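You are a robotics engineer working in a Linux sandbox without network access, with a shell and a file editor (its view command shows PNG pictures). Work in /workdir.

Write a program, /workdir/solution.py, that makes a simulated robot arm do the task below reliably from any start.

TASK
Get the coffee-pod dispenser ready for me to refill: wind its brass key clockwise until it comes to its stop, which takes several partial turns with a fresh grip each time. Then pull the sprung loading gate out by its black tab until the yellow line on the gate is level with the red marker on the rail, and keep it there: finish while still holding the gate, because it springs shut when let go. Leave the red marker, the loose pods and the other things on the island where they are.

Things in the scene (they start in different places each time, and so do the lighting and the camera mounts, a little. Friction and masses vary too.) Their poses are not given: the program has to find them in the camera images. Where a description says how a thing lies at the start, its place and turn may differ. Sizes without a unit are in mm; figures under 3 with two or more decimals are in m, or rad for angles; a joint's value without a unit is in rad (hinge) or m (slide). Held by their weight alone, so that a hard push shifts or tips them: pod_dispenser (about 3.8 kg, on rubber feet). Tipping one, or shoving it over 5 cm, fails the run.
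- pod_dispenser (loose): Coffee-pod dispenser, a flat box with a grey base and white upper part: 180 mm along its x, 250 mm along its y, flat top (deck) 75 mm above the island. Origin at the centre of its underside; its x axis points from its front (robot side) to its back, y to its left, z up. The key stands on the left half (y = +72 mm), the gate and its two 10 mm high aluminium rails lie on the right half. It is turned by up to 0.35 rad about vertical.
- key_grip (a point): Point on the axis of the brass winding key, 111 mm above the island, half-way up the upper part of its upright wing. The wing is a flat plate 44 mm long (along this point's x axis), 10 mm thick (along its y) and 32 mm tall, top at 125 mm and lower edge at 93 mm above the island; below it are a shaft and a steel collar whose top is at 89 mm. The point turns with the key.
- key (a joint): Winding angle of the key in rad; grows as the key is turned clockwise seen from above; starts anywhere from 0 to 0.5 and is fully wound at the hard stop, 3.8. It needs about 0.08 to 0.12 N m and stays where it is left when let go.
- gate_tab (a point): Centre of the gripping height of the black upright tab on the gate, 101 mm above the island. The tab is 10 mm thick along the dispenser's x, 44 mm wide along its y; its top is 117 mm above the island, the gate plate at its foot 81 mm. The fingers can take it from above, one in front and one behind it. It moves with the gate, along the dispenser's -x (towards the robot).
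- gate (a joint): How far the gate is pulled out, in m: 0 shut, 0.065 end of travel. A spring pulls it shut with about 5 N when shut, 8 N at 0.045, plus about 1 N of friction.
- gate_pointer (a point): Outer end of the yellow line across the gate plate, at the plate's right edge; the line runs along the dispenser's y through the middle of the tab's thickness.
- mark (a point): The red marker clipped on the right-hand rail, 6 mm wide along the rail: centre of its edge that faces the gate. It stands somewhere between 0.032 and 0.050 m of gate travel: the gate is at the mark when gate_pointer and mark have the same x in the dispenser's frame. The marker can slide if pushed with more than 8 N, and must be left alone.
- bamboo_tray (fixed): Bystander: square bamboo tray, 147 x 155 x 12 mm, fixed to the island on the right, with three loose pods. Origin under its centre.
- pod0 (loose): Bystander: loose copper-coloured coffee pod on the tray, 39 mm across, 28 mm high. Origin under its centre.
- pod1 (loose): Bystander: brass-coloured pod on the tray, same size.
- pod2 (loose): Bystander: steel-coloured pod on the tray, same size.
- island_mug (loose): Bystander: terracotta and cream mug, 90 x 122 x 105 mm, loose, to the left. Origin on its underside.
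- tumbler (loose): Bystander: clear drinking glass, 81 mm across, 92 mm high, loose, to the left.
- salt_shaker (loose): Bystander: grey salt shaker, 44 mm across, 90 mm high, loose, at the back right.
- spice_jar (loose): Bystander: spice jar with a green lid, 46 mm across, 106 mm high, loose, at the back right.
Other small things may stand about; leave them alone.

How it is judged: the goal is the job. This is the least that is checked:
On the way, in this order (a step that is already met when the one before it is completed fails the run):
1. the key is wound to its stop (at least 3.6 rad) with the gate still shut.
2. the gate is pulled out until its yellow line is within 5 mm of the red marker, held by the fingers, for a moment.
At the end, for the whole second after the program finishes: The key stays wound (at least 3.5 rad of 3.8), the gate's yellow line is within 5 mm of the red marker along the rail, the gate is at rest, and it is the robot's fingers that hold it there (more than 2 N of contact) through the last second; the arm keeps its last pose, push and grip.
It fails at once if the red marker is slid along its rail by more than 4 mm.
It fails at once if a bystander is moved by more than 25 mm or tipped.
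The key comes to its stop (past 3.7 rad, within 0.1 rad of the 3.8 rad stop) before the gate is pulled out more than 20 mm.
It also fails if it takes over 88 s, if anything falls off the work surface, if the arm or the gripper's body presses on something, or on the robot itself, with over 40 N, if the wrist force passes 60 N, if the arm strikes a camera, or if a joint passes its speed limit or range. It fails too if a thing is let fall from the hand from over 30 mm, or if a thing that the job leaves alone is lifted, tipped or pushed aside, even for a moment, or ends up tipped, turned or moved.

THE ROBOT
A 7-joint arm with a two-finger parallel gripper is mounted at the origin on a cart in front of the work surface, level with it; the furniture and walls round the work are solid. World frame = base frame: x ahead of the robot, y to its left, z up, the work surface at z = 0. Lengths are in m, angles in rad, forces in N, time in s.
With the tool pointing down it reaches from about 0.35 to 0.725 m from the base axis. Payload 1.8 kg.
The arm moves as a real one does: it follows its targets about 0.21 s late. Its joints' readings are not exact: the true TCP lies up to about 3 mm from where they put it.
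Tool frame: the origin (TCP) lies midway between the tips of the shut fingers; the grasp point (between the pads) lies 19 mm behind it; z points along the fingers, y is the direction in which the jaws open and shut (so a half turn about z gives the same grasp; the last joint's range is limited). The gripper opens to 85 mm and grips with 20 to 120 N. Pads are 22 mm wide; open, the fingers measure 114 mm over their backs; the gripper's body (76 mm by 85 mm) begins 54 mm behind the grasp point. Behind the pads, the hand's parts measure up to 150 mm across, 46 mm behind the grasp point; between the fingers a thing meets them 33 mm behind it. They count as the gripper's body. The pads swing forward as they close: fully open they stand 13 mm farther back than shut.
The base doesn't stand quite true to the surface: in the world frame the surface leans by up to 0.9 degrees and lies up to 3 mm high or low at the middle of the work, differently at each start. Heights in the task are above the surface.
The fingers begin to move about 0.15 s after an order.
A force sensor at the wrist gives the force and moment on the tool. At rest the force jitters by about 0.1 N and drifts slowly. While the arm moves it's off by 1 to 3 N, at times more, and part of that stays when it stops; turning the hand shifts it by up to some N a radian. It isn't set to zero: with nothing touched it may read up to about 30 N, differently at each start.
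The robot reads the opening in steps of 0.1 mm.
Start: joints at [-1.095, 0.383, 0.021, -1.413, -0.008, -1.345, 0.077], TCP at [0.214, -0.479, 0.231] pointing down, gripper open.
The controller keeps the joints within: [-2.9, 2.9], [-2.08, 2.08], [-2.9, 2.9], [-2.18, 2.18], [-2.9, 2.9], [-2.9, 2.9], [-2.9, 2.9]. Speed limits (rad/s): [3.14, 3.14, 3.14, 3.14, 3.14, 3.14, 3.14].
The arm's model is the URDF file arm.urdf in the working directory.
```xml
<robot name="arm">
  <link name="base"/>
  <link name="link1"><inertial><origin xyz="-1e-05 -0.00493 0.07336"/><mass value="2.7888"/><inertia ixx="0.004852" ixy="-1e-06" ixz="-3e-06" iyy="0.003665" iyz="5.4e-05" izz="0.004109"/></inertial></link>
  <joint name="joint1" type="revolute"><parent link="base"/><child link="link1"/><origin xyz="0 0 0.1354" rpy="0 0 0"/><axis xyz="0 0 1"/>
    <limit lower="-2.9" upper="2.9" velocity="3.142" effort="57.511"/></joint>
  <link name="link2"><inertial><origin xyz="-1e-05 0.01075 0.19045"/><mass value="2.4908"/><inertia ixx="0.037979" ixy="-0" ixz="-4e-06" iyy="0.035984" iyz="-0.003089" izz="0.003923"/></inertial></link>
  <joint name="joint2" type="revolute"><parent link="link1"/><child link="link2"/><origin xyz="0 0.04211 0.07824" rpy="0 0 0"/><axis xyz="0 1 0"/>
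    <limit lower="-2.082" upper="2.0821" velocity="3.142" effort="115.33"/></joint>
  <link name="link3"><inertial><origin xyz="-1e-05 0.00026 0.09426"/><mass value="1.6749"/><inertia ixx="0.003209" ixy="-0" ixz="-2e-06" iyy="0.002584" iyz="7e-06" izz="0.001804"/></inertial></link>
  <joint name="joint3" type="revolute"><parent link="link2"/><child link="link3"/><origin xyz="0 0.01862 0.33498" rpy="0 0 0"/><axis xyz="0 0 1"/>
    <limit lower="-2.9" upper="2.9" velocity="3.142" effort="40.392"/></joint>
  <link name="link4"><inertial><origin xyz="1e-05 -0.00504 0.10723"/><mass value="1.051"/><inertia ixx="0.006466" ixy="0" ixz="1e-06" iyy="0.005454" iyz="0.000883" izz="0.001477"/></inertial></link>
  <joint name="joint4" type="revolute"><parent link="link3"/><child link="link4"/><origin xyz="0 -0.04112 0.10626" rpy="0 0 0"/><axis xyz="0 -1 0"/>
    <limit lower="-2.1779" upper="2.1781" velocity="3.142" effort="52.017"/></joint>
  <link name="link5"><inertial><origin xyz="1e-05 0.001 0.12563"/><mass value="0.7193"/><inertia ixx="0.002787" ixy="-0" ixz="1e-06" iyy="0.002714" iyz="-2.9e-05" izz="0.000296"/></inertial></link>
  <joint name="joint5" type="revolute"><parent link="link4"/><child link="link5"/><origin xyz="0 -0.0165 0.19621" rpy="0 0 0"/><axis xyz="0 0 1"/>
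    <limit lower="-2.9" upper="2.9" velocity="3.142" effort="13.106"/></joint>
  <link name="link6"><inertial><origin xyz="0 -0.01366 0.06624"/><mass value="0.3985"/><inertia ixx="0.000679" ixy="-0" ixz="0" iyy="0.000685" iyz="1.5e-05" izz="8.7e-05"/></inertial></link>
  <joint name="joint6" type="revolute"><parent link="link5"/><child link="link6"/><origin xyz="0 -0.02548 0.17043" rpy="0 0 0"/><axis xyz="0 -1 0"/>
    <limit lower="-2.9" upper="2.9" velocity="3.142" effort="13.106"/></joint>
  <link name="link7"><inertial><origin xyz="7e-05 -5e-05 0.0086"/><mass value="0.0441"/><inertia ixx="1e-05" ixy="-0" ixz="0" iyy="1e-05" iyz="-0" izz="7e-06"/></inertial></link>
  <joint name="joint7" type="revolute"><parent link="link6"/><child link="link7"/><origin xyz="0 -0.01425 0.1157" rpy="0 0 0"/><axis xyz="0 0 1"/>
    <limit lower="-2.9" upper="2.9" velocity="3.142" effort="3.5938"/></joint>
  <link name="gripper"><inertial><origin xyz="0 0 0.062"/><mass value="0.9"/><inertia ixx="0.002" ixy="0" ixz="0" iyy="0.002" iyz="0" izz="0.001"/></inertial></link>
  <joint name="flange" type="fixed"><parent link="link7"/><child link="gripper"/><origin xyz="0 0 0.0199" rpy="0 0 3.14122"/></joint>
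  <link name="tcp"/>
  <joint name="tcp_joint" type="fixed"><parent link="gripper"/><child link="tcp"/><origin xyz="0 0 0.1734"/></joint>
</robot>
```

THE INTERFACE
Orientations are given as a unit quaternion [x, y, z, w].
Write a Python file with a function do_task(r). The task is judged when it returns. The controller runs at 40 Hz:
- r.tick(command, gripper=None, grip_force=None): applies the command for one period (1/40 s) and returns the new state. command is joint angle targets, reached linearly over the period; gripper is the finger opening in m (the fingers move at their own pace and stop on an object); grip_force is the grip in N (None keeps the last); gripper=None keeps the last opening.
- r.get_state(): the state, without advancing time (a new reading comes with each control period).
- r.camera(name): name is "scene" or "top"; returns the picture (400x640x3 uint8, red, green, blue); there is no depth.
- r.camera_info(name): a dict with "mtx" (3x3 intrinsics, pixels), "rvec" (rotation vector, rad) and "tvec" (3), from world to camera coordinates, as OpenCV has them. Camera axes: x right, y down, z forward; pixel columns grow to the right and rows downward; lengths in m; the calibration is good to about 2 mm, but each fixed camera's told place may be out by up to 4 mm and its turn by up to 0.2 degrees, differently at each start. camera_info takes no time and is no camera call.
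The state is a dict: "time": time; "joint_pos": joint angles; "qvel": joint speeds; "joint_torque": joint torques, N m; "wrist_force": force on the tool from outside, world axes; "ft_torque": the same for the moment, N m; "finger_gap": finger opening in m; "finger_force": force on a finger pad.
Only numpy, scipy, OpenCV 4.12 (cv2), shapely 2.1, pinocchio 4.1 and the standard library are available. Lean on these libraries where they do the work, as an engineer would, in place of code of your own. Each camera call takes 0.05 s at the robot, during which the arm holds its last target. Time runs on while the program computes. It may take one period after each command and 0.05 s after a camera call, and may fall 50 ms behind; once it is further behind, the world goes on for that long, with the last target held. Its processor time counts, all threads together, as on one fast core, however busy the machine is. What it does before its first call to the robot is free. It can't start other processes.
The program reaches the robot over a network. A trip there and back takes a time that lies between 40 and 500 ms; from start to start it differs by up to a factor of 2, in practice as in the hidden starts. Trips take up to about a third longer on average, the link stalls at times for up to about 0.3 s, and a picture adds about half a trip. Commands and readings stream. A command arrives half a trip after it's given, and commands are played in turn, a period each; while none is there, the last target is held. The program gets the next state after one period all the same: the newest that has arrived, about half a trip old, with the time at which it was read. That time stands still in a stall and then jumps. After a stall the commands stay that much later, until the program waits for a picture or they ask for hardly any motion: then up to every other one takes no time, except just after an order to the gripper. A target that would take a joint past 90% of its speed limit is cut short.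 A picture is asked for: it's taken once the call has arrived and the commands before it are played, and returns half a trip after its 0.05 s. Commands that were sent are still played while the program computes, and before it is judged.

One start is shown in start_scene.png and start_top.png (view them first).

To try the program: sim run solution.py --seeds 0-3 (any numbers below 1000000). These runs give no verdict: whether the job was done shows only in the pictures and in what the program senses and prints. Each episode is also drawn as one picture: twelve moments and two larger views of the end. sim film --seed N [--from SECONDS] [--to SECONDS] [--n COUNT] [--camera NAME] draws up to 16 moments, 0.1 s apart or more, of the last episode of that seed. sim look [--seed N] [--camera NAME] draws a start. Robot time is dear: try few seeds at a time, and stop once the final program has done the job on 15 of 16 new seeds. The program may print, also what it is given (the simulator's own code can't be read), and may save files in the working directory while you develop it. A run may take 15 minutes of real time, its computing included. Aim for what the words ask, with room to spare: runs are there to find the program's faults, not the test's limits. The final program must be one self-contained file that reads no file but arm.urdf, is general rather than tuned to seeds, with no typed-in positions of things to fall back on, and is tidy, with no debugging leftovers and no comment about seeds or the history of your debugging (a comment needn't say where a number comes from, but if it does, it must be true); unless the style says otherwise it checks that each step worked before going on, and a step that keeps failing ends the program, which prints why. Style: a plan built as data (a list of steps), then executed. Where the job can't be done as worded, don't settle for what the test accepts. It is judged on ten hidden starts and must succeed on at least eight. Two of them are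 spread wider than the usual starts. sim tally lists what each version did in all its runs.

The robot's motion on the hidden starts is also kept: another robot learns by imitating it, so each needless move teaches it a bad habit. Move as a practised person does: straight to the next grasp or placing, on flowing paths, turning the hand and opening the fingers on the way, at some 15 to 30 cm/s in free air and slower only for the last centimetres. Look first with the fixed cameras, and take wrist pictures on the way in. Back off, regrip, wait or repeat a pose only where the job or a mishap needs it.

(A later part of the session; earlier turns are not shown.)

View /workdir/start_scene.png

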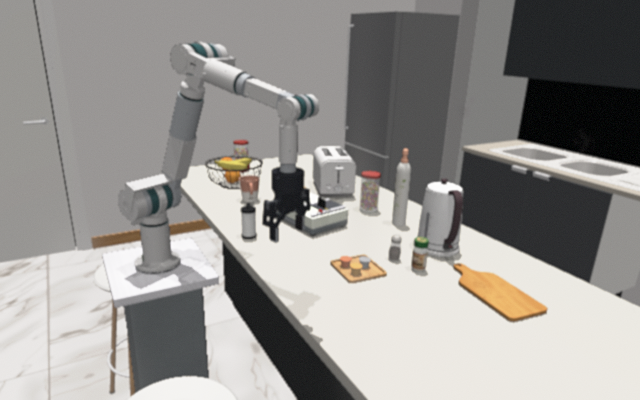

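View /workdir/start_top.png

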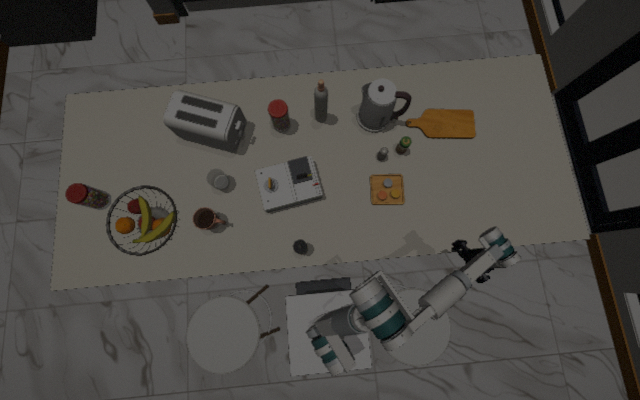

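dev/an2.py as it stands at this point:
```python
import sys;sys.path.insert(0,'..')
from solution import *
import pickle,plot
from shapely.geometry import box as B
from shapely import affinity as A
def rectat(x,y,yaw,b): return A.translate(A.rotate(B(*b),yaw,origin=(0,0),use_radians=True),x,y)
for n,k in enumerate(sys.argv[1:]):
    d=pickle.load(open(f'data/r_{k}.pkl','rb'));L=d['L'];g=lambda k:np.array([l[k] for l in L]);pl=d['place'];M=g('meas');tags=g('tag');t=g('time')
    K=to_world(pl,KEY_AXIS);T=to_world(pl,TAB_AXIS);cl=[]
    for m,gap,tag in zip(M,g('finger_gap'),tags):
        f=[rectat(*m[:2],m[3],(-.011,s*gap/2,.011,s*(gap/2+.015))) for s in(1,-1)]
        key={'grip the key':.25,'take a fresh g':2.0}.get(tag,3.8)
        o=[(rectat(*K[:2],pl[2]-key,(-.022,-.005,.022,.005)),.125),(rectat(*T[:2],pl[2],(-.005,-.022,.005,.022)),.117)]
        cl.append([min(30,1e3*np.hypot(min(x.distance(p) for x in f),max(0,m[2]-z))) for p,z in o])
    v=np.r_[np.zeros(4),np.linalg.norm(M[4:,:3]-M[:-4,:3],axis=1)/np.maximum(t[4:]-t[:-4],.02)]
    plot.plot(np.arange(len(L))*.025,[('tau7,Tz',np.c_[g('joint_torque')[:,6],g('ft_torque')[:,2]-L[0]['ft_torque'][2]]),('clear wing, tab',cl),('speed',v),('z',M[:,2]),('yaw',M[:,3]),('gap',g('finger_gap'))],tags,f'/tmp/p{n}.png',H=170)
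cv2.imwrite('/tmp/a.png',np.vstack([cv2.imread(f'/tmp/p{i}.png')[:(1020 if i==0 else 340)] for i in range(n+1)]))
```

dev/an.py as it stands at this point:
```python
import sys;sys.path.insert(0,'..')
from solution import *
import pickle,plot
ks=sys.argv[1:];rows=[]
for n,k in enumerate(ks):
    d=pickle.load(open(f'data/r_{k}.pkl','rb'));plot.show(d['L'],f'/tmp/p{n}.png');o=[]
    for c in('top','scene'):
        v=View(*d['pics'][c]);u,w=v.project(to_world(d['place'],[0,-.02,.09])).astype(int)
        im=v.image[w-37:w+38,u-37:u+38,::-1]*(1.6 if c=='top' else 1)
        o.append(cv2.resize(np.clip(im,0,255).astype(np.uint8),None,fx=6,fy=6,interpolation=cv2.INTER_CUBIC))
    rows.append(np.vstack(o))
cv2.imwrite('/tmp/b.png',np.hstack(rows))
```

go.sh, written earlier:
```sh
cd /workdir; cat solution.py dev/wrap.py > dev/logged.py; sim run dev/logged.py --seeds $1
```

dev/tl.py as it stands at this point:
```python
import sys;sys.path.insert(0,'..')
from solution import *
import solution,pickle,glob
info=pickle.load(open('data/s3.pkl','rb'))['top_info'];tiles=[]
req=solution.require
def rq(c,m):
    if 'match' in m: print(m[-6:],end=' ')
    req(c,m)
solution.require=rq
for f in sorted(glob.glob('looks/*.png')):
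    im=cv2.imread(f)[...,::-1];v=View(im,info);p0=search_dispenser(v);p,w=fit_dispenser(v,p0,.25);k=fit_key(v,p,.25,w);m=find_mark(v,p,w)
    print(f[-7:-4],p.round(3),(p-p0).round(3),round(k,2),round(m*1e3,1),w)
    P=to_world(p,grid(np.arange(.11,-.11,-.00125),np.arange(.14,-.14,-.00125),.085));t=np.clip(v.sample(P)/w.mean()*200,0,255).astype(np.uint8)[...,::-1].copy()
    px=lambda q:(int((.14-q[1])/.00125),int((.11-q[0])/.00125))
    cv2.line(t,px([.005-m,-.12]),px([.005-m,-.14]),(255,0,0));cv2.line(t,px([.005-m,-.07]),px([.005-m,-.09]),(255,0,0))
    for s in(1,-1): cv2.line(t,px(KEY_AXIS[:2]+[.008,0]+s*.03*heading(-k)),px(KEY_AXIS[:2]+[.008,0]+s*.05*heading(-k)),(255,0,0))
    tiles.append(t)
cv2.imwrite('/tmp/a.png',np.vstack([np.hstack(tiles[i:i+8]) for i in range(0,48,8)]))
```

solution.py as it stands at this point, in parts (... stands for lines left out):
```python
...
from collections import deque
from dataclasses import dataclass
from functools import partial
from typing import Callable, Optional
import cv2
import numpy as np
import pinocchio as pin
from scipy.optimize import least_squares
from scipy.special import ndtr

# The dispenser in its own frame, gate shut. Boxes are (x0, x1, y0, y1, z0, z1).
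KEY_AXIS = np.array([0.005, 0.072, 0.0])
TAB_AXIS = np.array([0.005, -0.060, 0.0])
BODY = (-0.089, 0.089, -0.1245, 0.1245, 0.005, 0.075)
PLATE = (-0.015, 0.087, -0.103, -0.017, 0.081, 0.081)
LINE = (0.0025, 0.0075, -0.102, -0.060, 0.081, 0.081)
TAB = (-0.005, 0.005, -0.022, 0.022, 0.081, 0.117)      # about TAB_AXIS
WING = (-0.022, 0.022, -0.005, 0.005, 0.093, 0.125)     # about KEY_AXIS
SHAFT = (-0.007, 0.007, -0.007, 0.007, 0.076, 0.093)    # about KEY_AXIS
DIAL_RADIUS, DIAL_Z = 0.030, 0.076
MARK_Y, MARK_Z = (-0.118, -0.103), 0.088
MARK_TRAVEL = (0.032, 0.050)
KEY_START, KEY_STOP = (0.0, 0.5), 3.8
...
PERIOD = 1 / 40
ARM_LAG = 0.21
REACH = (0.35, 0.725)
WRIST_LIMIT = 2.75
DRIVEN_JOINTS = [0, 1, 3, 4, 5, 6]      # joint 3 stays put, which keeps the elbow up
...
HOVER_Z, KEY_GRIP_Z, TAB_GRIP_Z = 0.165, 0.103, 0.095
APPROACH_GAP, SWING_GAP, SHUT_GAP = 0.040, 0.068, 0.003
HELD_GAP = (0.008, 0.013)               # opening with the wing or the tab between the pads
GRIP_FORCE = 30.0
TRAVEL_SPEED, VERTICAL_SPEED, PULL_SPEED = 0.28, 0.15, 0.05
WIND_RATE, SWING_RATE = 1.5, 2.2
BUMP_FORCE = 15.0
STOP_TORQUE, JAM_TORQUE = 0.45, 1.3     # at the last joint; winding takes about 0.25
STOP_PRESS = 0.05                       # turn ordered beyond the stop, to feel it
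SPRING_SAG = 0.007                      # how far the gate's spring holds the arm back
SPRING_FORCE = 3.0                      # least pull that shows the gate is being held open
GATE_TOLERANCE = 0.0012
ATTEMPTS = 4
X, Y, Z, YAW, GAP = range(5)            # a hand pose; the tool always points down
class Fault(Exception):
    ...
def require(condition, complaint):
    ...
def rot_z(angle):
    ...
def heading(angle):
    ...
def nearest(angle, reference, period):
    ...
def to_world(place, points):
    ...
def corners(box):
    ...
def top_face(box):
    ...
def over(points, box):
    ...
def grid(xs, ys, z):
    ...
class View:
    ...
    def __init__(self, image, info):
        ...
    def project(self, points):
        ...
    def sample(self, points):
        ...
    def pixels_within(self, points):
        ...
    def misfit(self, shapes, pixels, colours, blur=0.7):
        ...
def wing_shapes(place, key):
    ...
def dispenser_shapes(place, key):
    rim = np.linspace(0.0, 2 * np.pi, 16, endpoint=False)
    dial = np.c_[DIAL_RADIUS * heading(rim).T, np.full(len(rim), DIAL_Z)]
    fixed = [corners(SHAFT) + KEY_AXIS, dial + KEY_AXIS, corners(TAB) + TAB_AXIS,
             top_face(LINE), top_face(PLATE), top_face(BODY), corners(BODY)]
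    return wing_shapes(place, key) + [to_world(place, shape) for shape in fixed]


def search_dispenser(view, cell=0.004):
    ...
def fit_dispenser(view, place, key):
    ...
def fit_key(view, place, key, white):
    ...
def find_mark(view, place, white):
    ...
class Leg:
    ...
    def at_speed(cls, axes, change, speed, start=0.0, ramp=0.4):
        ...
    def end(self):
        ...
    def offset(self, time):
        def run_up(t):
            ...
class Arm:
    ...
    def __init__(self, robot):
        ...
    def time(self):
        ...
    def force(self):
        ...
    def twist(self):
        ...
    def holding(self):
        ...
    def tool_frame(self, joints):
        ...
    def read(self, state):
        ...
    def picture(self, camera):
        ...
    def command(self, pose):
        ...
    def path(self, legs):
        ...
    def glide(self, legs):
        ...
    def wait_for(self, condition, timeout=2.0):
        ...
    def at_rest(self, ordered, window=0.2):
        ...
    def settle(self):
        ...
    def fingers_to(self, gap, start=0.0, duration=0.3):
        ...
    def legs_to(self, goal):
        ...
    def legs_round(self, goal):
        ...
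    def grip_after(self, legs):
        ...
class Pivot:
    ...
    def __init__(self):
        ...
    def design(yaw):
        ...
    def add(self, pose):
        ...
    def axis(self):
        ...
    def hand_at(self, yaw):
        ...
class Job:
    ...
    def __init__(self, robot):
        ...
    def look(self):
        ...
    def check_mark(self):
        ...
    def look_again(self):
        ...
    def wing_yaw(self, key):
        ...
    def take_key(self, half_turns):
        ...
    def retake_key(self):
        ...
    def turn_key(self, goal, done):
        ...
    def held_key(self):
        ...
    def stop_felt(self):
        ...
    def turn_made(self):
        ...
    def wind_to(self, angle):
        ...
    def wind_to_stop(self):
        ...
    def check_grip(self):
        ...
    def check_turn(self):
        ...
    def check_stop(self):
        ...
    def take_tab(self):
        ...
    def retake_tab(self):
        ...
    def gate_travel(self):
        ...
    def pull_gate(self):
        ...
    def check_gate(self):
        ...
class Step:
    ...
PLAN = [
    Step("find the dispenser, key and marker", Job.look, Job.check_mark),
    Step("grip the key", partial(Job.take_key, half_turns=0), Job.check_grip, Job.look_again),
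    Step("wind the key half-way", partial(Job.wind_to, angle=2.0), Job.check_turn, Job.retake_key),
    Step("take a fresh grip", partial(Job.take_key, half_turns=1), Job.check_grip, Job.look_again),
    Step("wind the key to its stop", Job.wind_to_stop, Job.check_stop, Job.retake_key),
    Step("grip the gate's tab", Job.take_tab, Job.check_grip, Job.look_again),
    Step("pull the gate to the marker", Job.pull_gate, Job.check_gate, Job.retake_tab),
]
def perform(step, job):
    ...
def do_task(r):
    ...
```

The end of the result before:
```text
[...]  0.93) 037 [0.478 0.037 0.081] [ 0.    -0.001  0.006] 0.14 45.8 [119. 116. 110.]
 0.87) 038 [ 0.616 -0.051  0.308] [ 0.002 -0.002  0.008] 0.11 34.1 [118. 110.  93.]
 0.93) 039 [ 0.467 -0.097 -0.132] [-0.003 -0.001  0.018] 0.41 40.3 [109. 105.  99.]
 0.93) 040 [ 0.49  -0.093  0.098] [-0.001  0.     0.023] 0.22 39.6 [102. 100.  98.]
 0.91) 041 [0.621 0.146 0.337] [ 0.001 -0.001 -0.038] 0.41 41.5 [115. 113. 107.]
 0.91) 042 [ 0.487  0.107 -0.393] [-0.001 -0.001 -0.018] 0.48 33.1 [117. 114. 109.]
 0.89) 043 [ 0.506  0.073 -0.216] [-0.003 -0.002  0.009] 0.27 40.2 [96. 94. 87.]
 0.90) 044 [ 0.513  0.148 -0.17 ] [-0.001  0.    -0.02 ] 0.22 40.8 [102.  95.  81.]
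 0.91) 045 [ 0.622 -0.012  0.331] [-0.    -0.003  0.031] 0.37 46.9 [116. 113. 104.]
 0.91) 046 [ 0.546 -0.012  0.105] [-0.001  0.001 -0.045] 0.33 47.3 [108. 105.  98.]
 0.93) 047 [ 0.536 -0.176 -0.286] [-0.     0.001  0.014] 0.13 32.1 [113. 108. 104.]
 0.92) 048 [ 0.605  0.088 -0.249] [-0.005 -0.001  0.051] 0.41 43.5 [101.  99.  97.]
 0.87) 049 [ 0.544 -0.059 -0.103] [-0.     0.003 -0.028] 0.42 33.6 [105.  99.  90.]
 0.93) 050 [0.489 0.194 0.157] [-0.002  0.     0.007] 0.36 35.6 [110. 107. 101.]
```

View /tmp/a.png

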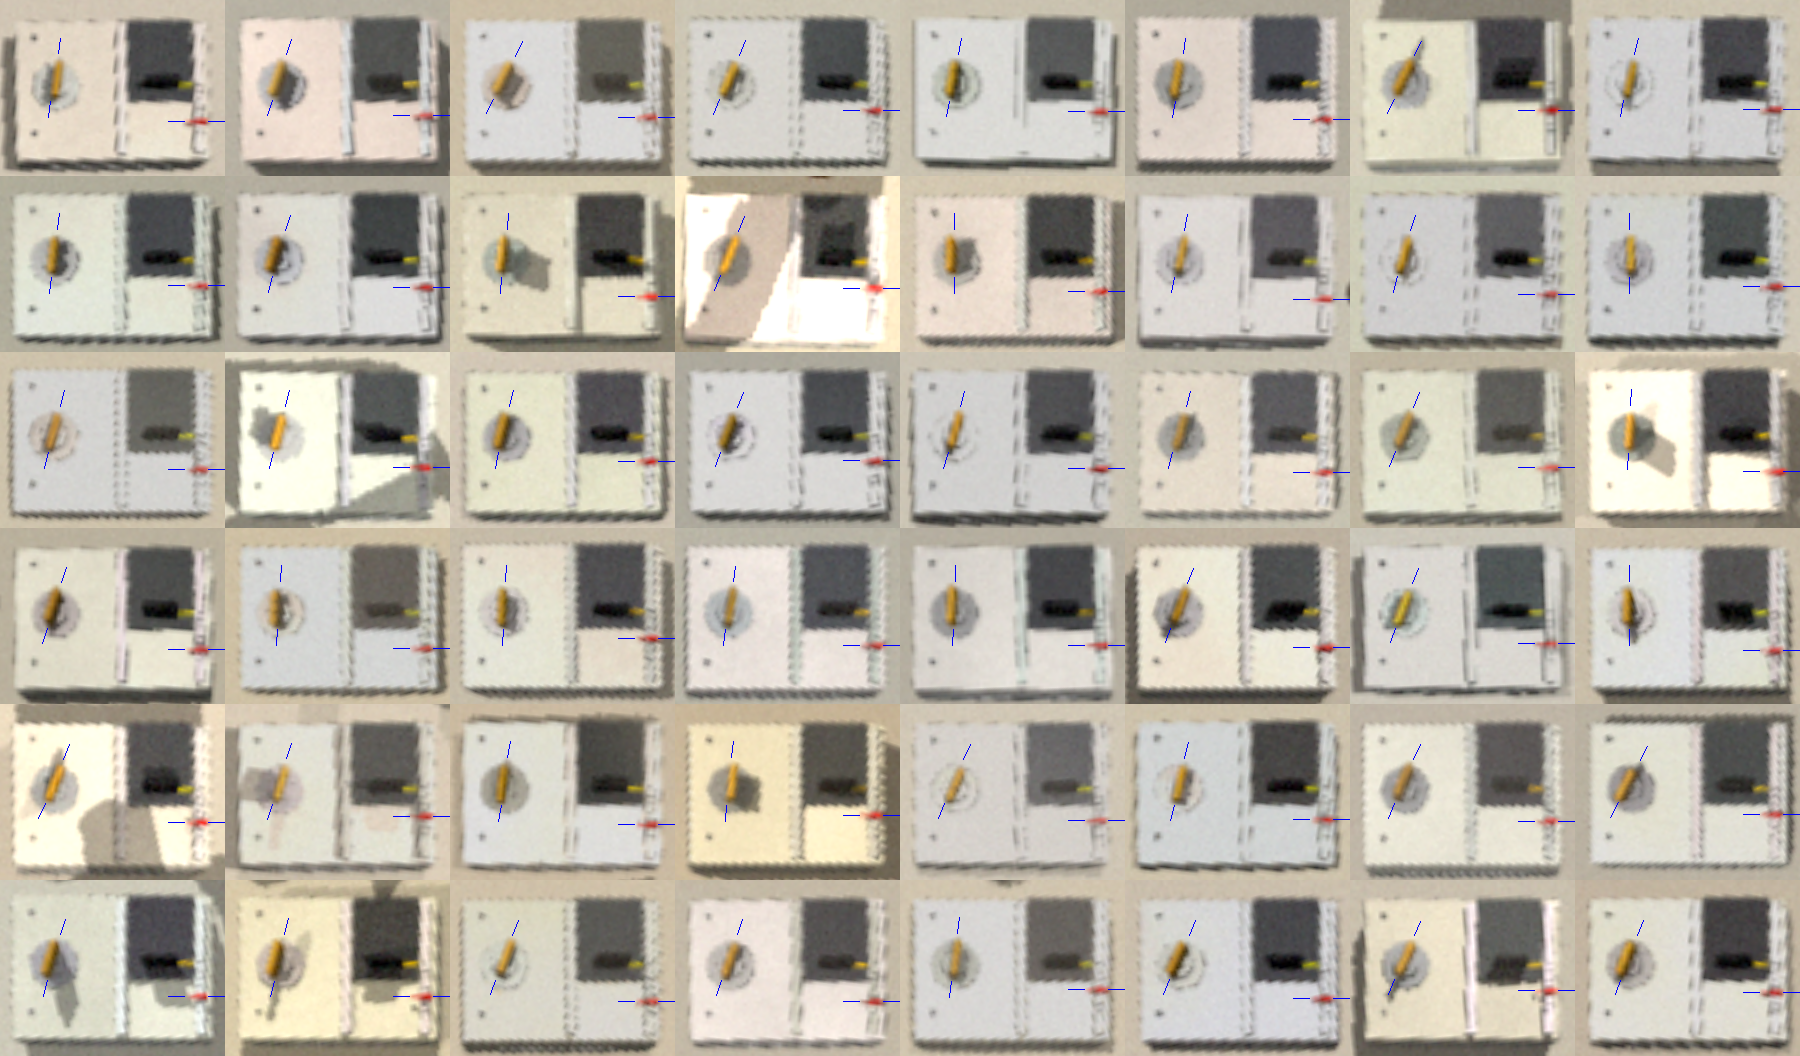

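```bash
cd /workdir; python3 - <<'E'
s=open('solution.py').read()
def rep(a,b):
    global s
    assert s.count(a)==1,a
    s=s.replace(a,b)
rep("[0.005, 0.072, 0.0]","[0.0058, 0.072, 0.0]");rep("[0.005, -0.060, 0.0]","[0.0058, -0.060, 0.0]")
rep("LINE = (0.0025, 0.0075, -0.102, -0.060, 0.081, 0.081)","LINE = (-0.0025, 0.0025, -0.042, 0.0, 0.081, 0.081)     # about TAB_AXIS")
rep("top_face(LINE),","top_face(LINE) + TAB_AXIS,")
open('solution.py','w').write(s)
E
cd dev; python3 - <<'E'
import sys;sys.path.insert(0,'..')
from solution import *
import solution,pickle,glob
info=pickle.load(open('data/s3.pkl','rb'))['top_info'];sc=[];ms=[]
def rq(c,m):
    if 'match' in m: sc.append(float(m[-5:-1]))
solution.require=rq
for f in sorted(glob.glob('looks/*.png')):
    im=cv2.imread(f)[...,::-1].copy();v=View(im,info);p,w=fit_dispenser(v,search_dispenser(v),.25);ms.append(find_mark(v,p,w))
    px,_=v.pixels_within(to_world(p,corners(BODY)*1.2));px=px.astype(int);im[px[:,1],px[:,0]]=np.median(im[150:250,100:550].reshape(-1,3),0);search_dispenser(View(im,info))
print('true',min(sc[::2]),'false',sorted(sc[1::2])[-5:],min(ms),max(ms))
E
sh go.sh 111; sh go.sh 117;sh go.sh 139; sh go.sh 147
```

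```text
true 0.8 false [0.82, 0.83, 0.83, 0.83, 0.83] 0.03193222245425777 0.04976773659711488
seed 111: ran (24.41 s, 0.33 s of it while the program computed)
  peaks (forces smoothed over 0.04 s; joint_speed as a share of its limit): {'wrist_N': 20.6, 'joint_speed': 0.72}
  printed:
      t=0.16 find the dispenser, key  place=[ 0.6183 -0.1371  0.1266] key=0.393 held=1.275 twist=0.00 delay=0.16
      t=3.83 grip the key             place=[ 0.6183 -0.1371  0.1266] key=0.393 held=0.393 twist=-0.19 delay=0.16
      t=5.33 wind the key half-way    place=[ 0.6176 -0.1328  0.1266] key=2.000 held=1.711 twist=0.23 delay=0.16
      t=8.06 take a fresh grip        place=[ 0.6176 -0.1328  0.1266] key=2.000 held=2.000 twist=0.02 delay=0.16
      t=10.13 wind the key to its stop place=[ 0.6176 -0.1328  0.1266] key=3.800 held=3.840 twist=0.46 delay=0.16
    grip the gate's tab, attempt 1: the fingers came down on something
      t=17.85 grip the gate's tab      place=[ 0.6183 -0.1373  0.1256] key=3.777 held=4.716 twist=-0.25 delay=0.21
    pull the gate to the marker, attempt 1: the gate is -1.9 mm from the marker
      t=20.65 pull the gate to the mar place=[ 0.6183 -0.1373  0.1256] key=3.777 held=4.708 twist=-0.67 delay=0.21
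    Done: key at its stop, gate held at 35.8 mm, marker at 35.9 mm.
      after [np.float64(35.79), np.float64(35.78), np.float64(35.78), np.float64(35.78)] sag [8.8 1.7 0.5]
      log 307406
seed 111 drawn, picture: /workdir/pics/film_10_111.png
1 run
seed 117: ran (19.67 s, 0.16 s of it while the program computed)
  peaks (forces smoothed over 0.04 s; joint_speed as a share of its limit): {'wrist_N': 11.75, 'joint_speed': 0.71}
  printed:
      t=0.21 find the dispenser, key  place=[ 0.5409 -0.0006 -0.094 ] key=0.241 held=1.048 twist=-0.01 delay=0.21
      t=4.16 grip the key             place=[ 0.5409 -0.0006 -0.094 ] key=0.241 held=0.243 twist=-0.14 delay=0.21
      t=5.74 wind the key half-way    place=[ 0.5411 -0.0039 -0.094 ] key=2.000 held=1.735 twist=0.23 delay=0.21
      t=8.44 take a fresh grip        place=[ 0.5411 -0.0039 -0.094 ] key=2.000 held=1.998 twist=0.02 delay=0.21
      t=10.42 wind the key to its stop place=[ 0.5412 -0.004  -0.094 ] key=3.800 held=3.831 twist=0.52 delay=0.21
      t=12.87 grip the gate's tab      place=[ 0.5412 -0.004  -0.094 ] key=3.800 held=4.715 twist=-0.14 delay=0.21
    pull the gate to the marker, attempt 1: the gate is -1.7 mm from the marker
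      t=15.74 pull the gate to the mar place=[ 0.5412 -0.004  -0.094 ] key=3.800 held=4.711 twist=-0.09 delay=0.21
    Done: key at its stop, gate held at 39.2 mm, marker at 39.3 mm.
      after [np.float64(39.29), np.float64(39.26), np.float64(39.29), np.float64(39.27)] sag [ 8.8 -0.6  0.5]
      log 93427
seed 117 drawn, picture: /workdir/pics/film_11_117.png
1 run
seed 139: ran (19.84 s, 0.18 s of it while the program computed)
  peaks (forces smoothed over 0.04 s; joint_speed as a share of its limit): {'wrist_N': 16.85, 'joint_speed': 0.72}
  printed:
      t=0.21 find the dispenser, key  place=[ 0.5094  0.1009 -0.2979] key=0.480 held=0.851 twist=0.01 delay=0.21
      t=4.52 grip the key             place=[ 0.5094  0.1009 -0.2979] key=0.480 held=0.481 twist=-0.01 delay=0.21
      t=5.97 wind the key half-way    place=[ 0.5076  0.1015 -0.2979] key=2.000 held=1.711 twist=0.25 delay=0.21
      t=8.69 take a fresh grip        place=[ 0.5076  0.1015 -0.2979] key=2.000 held=1.999 twist=-0.00 delay=0.21
      t=10.67 wind the key to its stop place=[ 0.5074  0.1014 -0.2979] key=3.800 held=3.825 twist=0.46 delay=0.21
      t=13.12 grip the gate's tab      place=[ 0.5074  0.1014 -0.2979] key=3.800 held=4.714 twist=-0.12 delay=0.21
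    pull the gate to the marker, attempt 1: the gate is -1.8 mm from the marker
      t=15.89 pull the gate to the mar place=[ 0.5074  0.1014 -0.2979] key=3.800 held=4.710 twist=-0.04 delay=0.21
    Done: key at its stop, gate held at 33.6 mm, marker at 33.7 mm.
      after [np.float64(33.68), np.float64(33.68), np.float64(33.68), np.float64(33.68)] sag [ 8.4 -2.6  0.8]
      log 565897
seed 139 drawn, picture: /workdir/pics/film_12_139.png
1 run
seed 147: ran (19.9 s, 0.17 s of it while the program computed)
  peaks (forces smoothed over 0.04 s; joint_speed as a share of its limit): {'wrist_N': 10.87, 'joint_speed': 0.72}
  printed:
      t=0.17 find the dispenser, key  place=[0.5314 0.1774 0.0352] key=0.360 held=1.176 twist=0.01 delay=0.17
      t=4.62 grip the key             place=[0.5314 0.1774 0.0352] key=0.360 held=0.361 twist=-0.11 delay=0.17
      t=6.12 wind the key half-way    place=[0.5337 0.1756 0.0352] key=2.000 held=1.795 twist=0.23 delay=0.17
      t=8.78 take a fresh grip        place=[0.5337 0.1756 0.0352] key=2.000 held=1.998 twist=-0.01 delay=0.17
      t=10.89 wind the key to its stop place=[0.5337 0.1756 0.0352] key=3.800 held=3.825 twist=0.49 delay=0.17
      t=13.32 grip the gate's tab      place=[0.5337 0.1756 0.0352] key=3.800 held=4.715 twist=-0.14 delay=0.17
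    pull the gate to the marker, attempt 1: the gate is -1.3 mm from the marker
      t=16.09 pull the gate to the mar place=[0.5337 0.1756 0.0352] key=3.800 held=4.710 twist=-0.09 delay=0.17
    Done: key at its stop, gate held at 36.6 mm, marker at 36.6 mm.
      after [np.float64(36.58), np.float64(36.6), np.float64(36.59), np.float64(36.59)] sag [8.3 0.3 0.3]
      log 456658
seed 147 drawn, picture: /workdir/pics/film_13_147.png
1 run
```

```bash
cd /workdir/dev; python3 an2.py 307406 93427;  python3 an.py 307406 93427 565897 456658
```

View /tmp/p0.png

View /tmp/a.png

View /tmp/b.png

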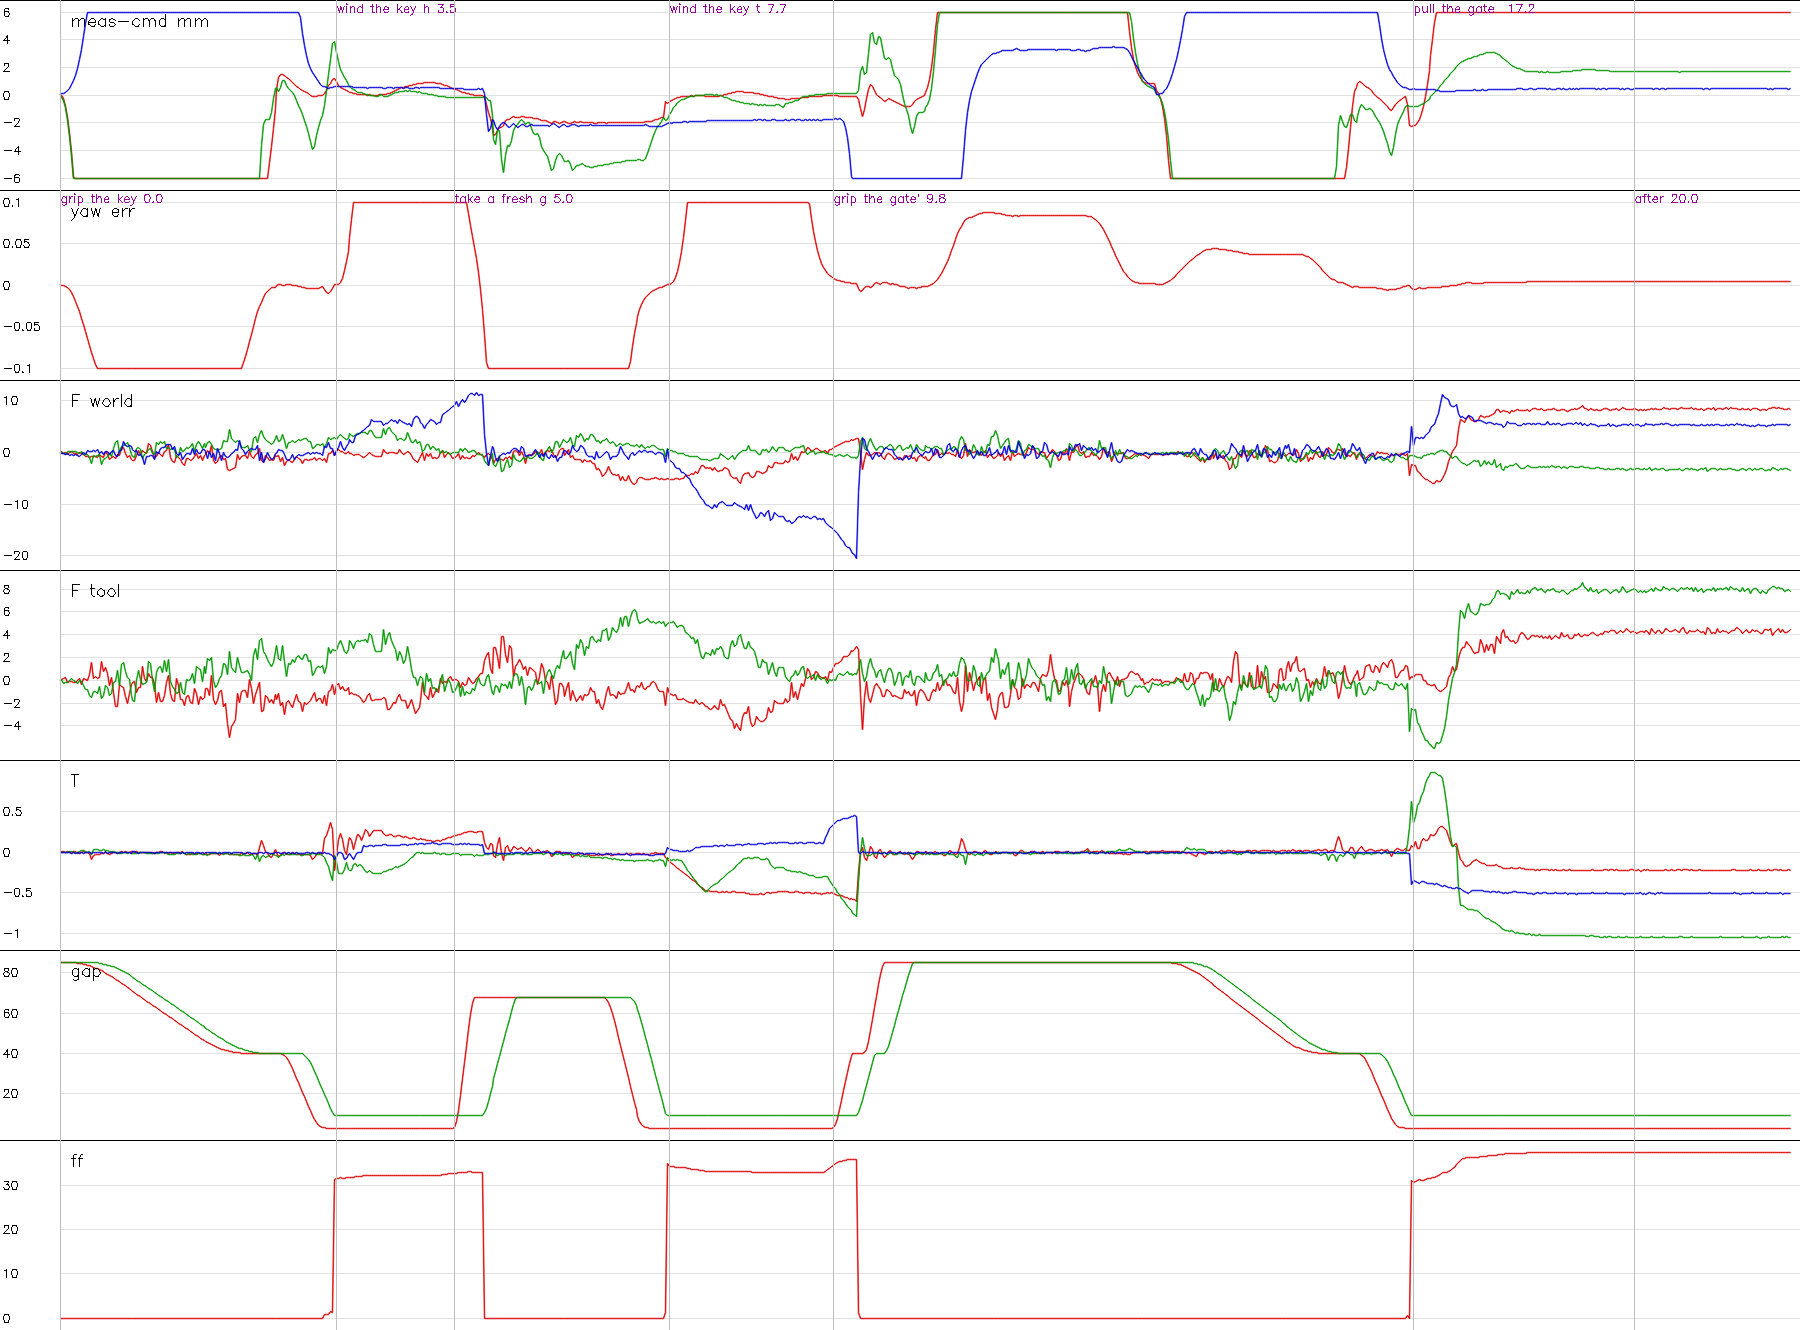

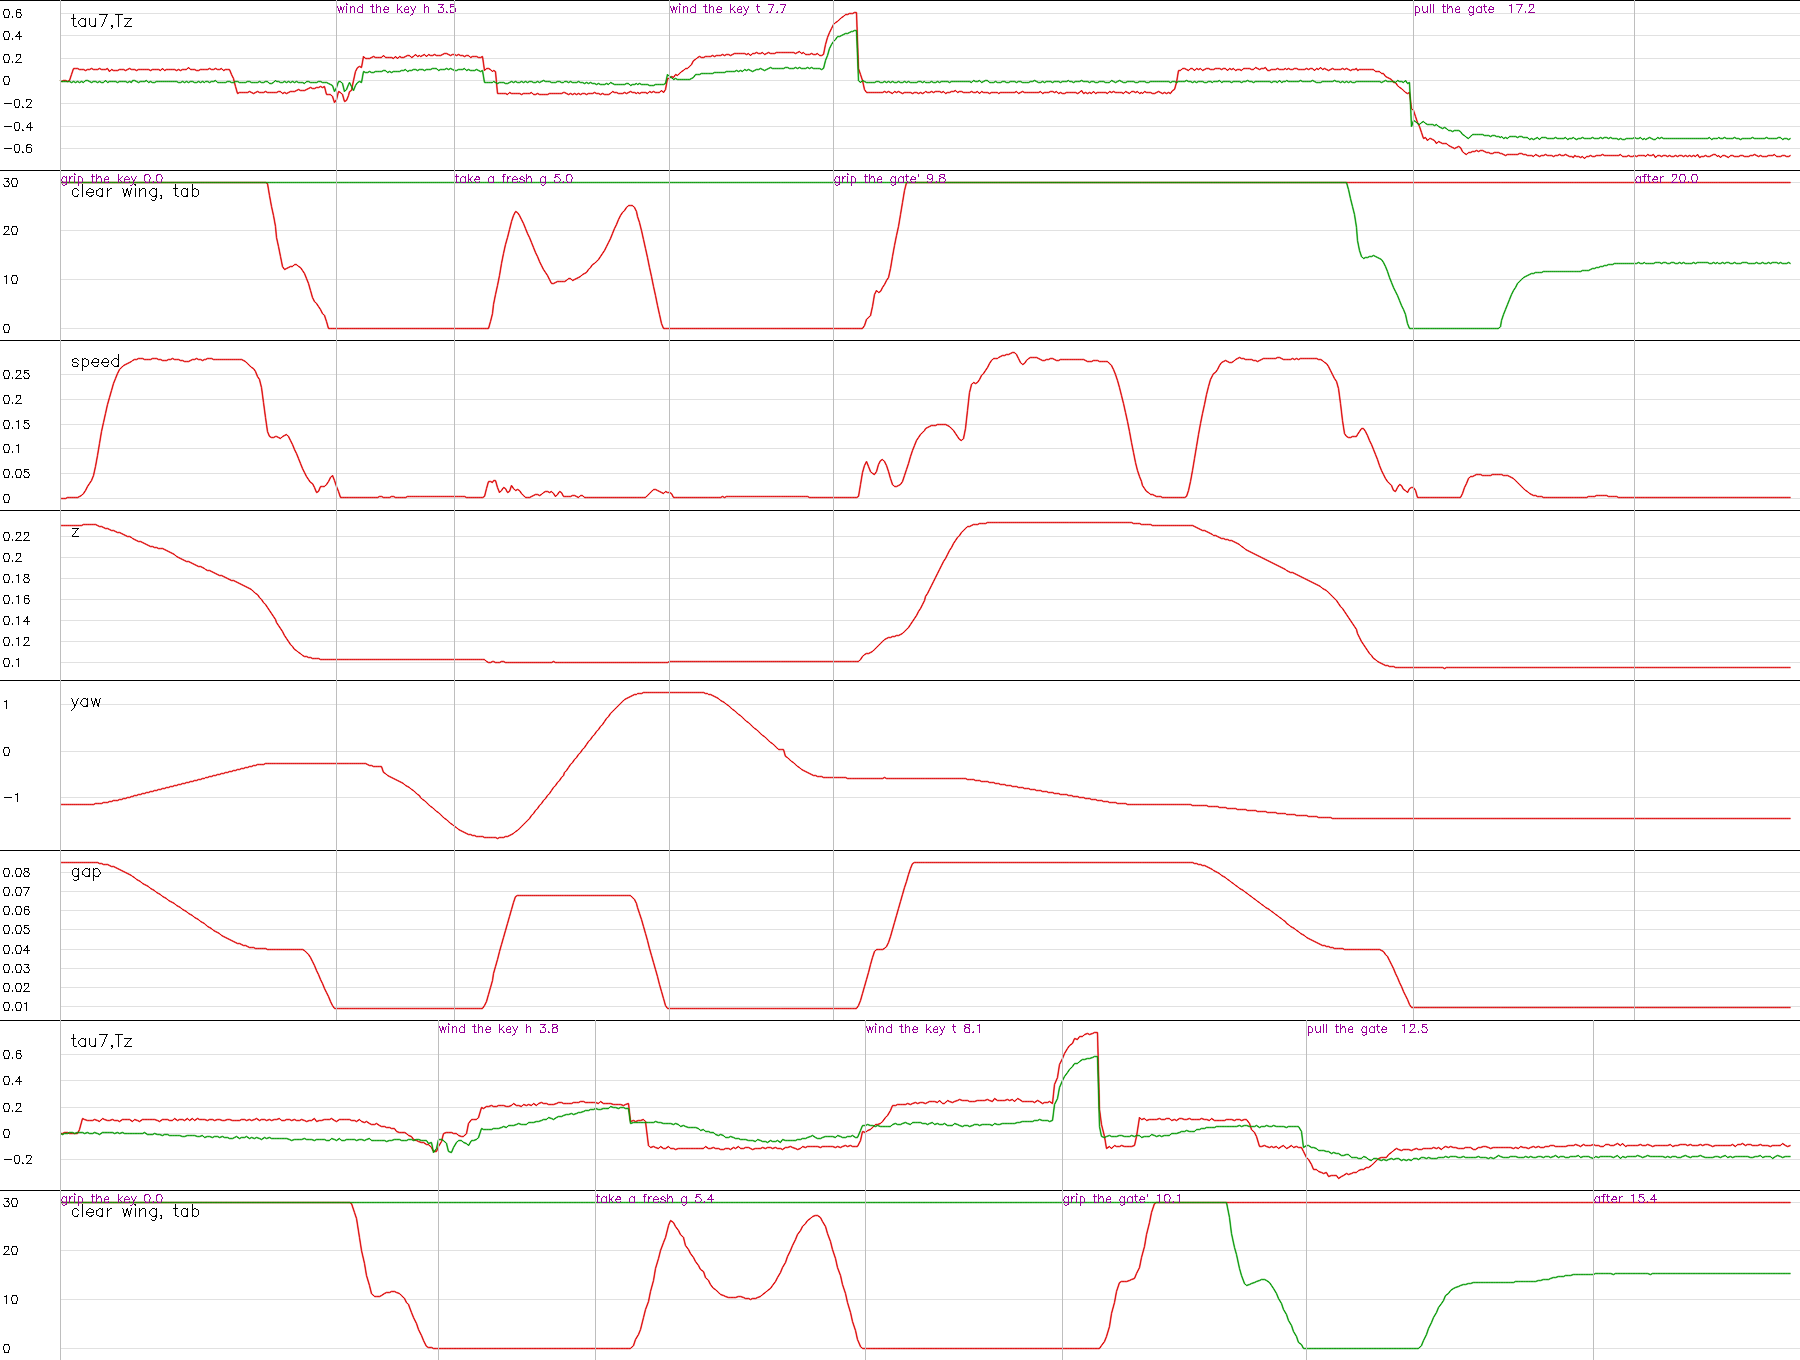

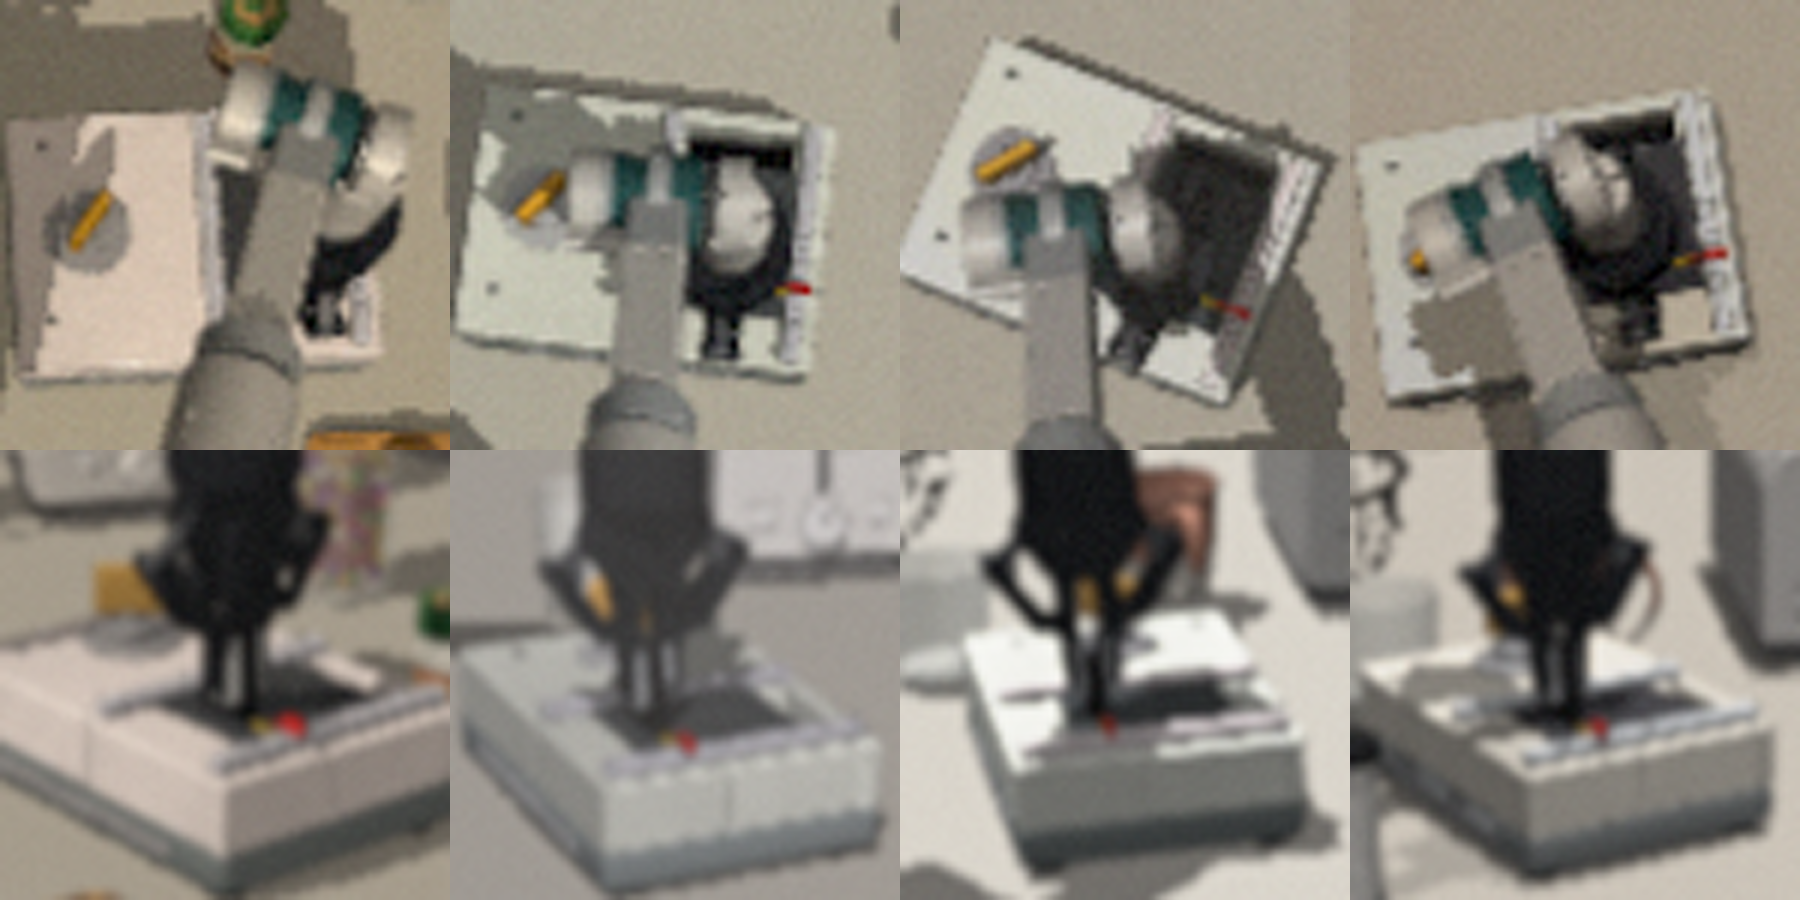

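```bash
cd /workdir/dev; cat > ty.py <<'E'
import sys;sys.path.insert(0,'..')
from solution import *
import solution,pickle,glob
def fit2(view,place,loss,fs,log=False,grad=False):
    pixels,colours=view.pixels_within(to_world(place, top_face(BODY) * [1.1, 1.08, 1.0]))
    if log: colours=60*np.log(colours+15)
    ix={tuple(p):i for i,p in enumerate(pixels.astype(int))}
    pr=np.array([(i,ix[q]) for (u,v),i in ix.items() for q in((u+2,v),(u,v+2)) if q in ix])
    def f(p):
        r=view.misfit(dispenser_shapes(p[:3], p[3]), pixels, colours)
        if grad: r=r.reshape(-1,3);r=(r[pr[:,0]]-r[pr[:,1]]).ravel()
        return r
    return least_squares(f,np.r_[place,.25],x_scale=[.001,.001,.01,.1],loss=loss,f_scale=fs,ftol=1e-5,max_nfev=30).x[:3]
np.set_printoptions(precision=3,suppress=True)
for f in sorted(glob.glob('data/r_*.pkl')):
    d=pickle.load(open(f,'rb'));L=d['L'];v=View(d['first'],d['pics']['top'][1]);p0=search_dispenser(v);p=fit_dispenser(v,p0,.25)[0]
    i=[i for i,l in enumerate(L) if l['tag']=='wind the key t'];i=range(i[0]+30,i[-1]+20);tq=np.array([L[j]['joint_torque'][6] for j in i]);y=np.array([L[j]['meas'][3] for j in i]);k=np.argmax(tq>.35)
    true=np.interp(.35,tq[k-1:k+1],y[k-1:k+1])+3.8-np.pi
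    print(f,round(true,3),np.array([p[2]]+[fit2(v,p0,*a)[2] for a in(('cauchy',4),('soft_l1',5,True),('soft_l1',5,False,True),('cauchy',5,True,True))])-true)
info=pickle.load(open('data/s3.pkl','rb'))['top_info'];solution.require=lambda c,m:print(m[-5:-1],end=' ')
for f in sorted(glob.glob('looks/*.png'))[:14]:
    im=cv2.imread(f)[...,::-1].copy();v=View(im,info);p=search_dispenser(v)
    px,_=v.pixels_within(to_world(p,corners(BODY)*1.2));px=px.astype(int);im[px[:,1],px[:,0]]=np.median(im[150:250,100:550].reshape(-1,3),0);print(search_dispenser(View(im,info)))
E
python3 ty.py
```

```text
data/r_208683.pkl -0.309 [0.014 0.013 0.014 0.013 0.014]
data/r_307406.pkl 0.092 [0.034 0.049 0.038 0.015 0.018]
data/r_456658.pkl 0.017 [0.019 0.018 0.02  0.018 0.018]
data/r_565897.pkl -0.317 [0.019 0.018 0.021 0.019 0.019]
data/r_70906.pkl -0.166 [0.012 0.011 0.011 0.011 0.011]
data/r_93427.pkl -0.116 [0.022 0.029 0.021 0.016 0.017]
0.90 0.78 [ 0.459  0.44  -0.6  ]
0.89 0.78 [0.768 0.107 0.6  ]
0.91 0.77 [0.748 0.172 0.6  ]
0.93 0.81 [0.787 0.144 0.6  ]
0.92 0.80 [0.807 0.129 0.6  ]
0.92 0.83 [0.674 0.38  0.3  ]
0.91 0.76 [0.803 0.162 0.525]
0.93 0.76 [0.762 0.105 0.525]
0.92 0.82 [0.808 0.077 0.6  ]
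0.92 0.79 [0.796 0.143 0.525]
0.89 0.71 [ 0.632 -0.207 -0.6  ]
0.80 0.74 [ 0.714 -0.125  0.075]
0.93 0.78 [ 0.443  0.416 -0.6  ]
0.92 0.81 [0.569 0.398 0.6  ]
```

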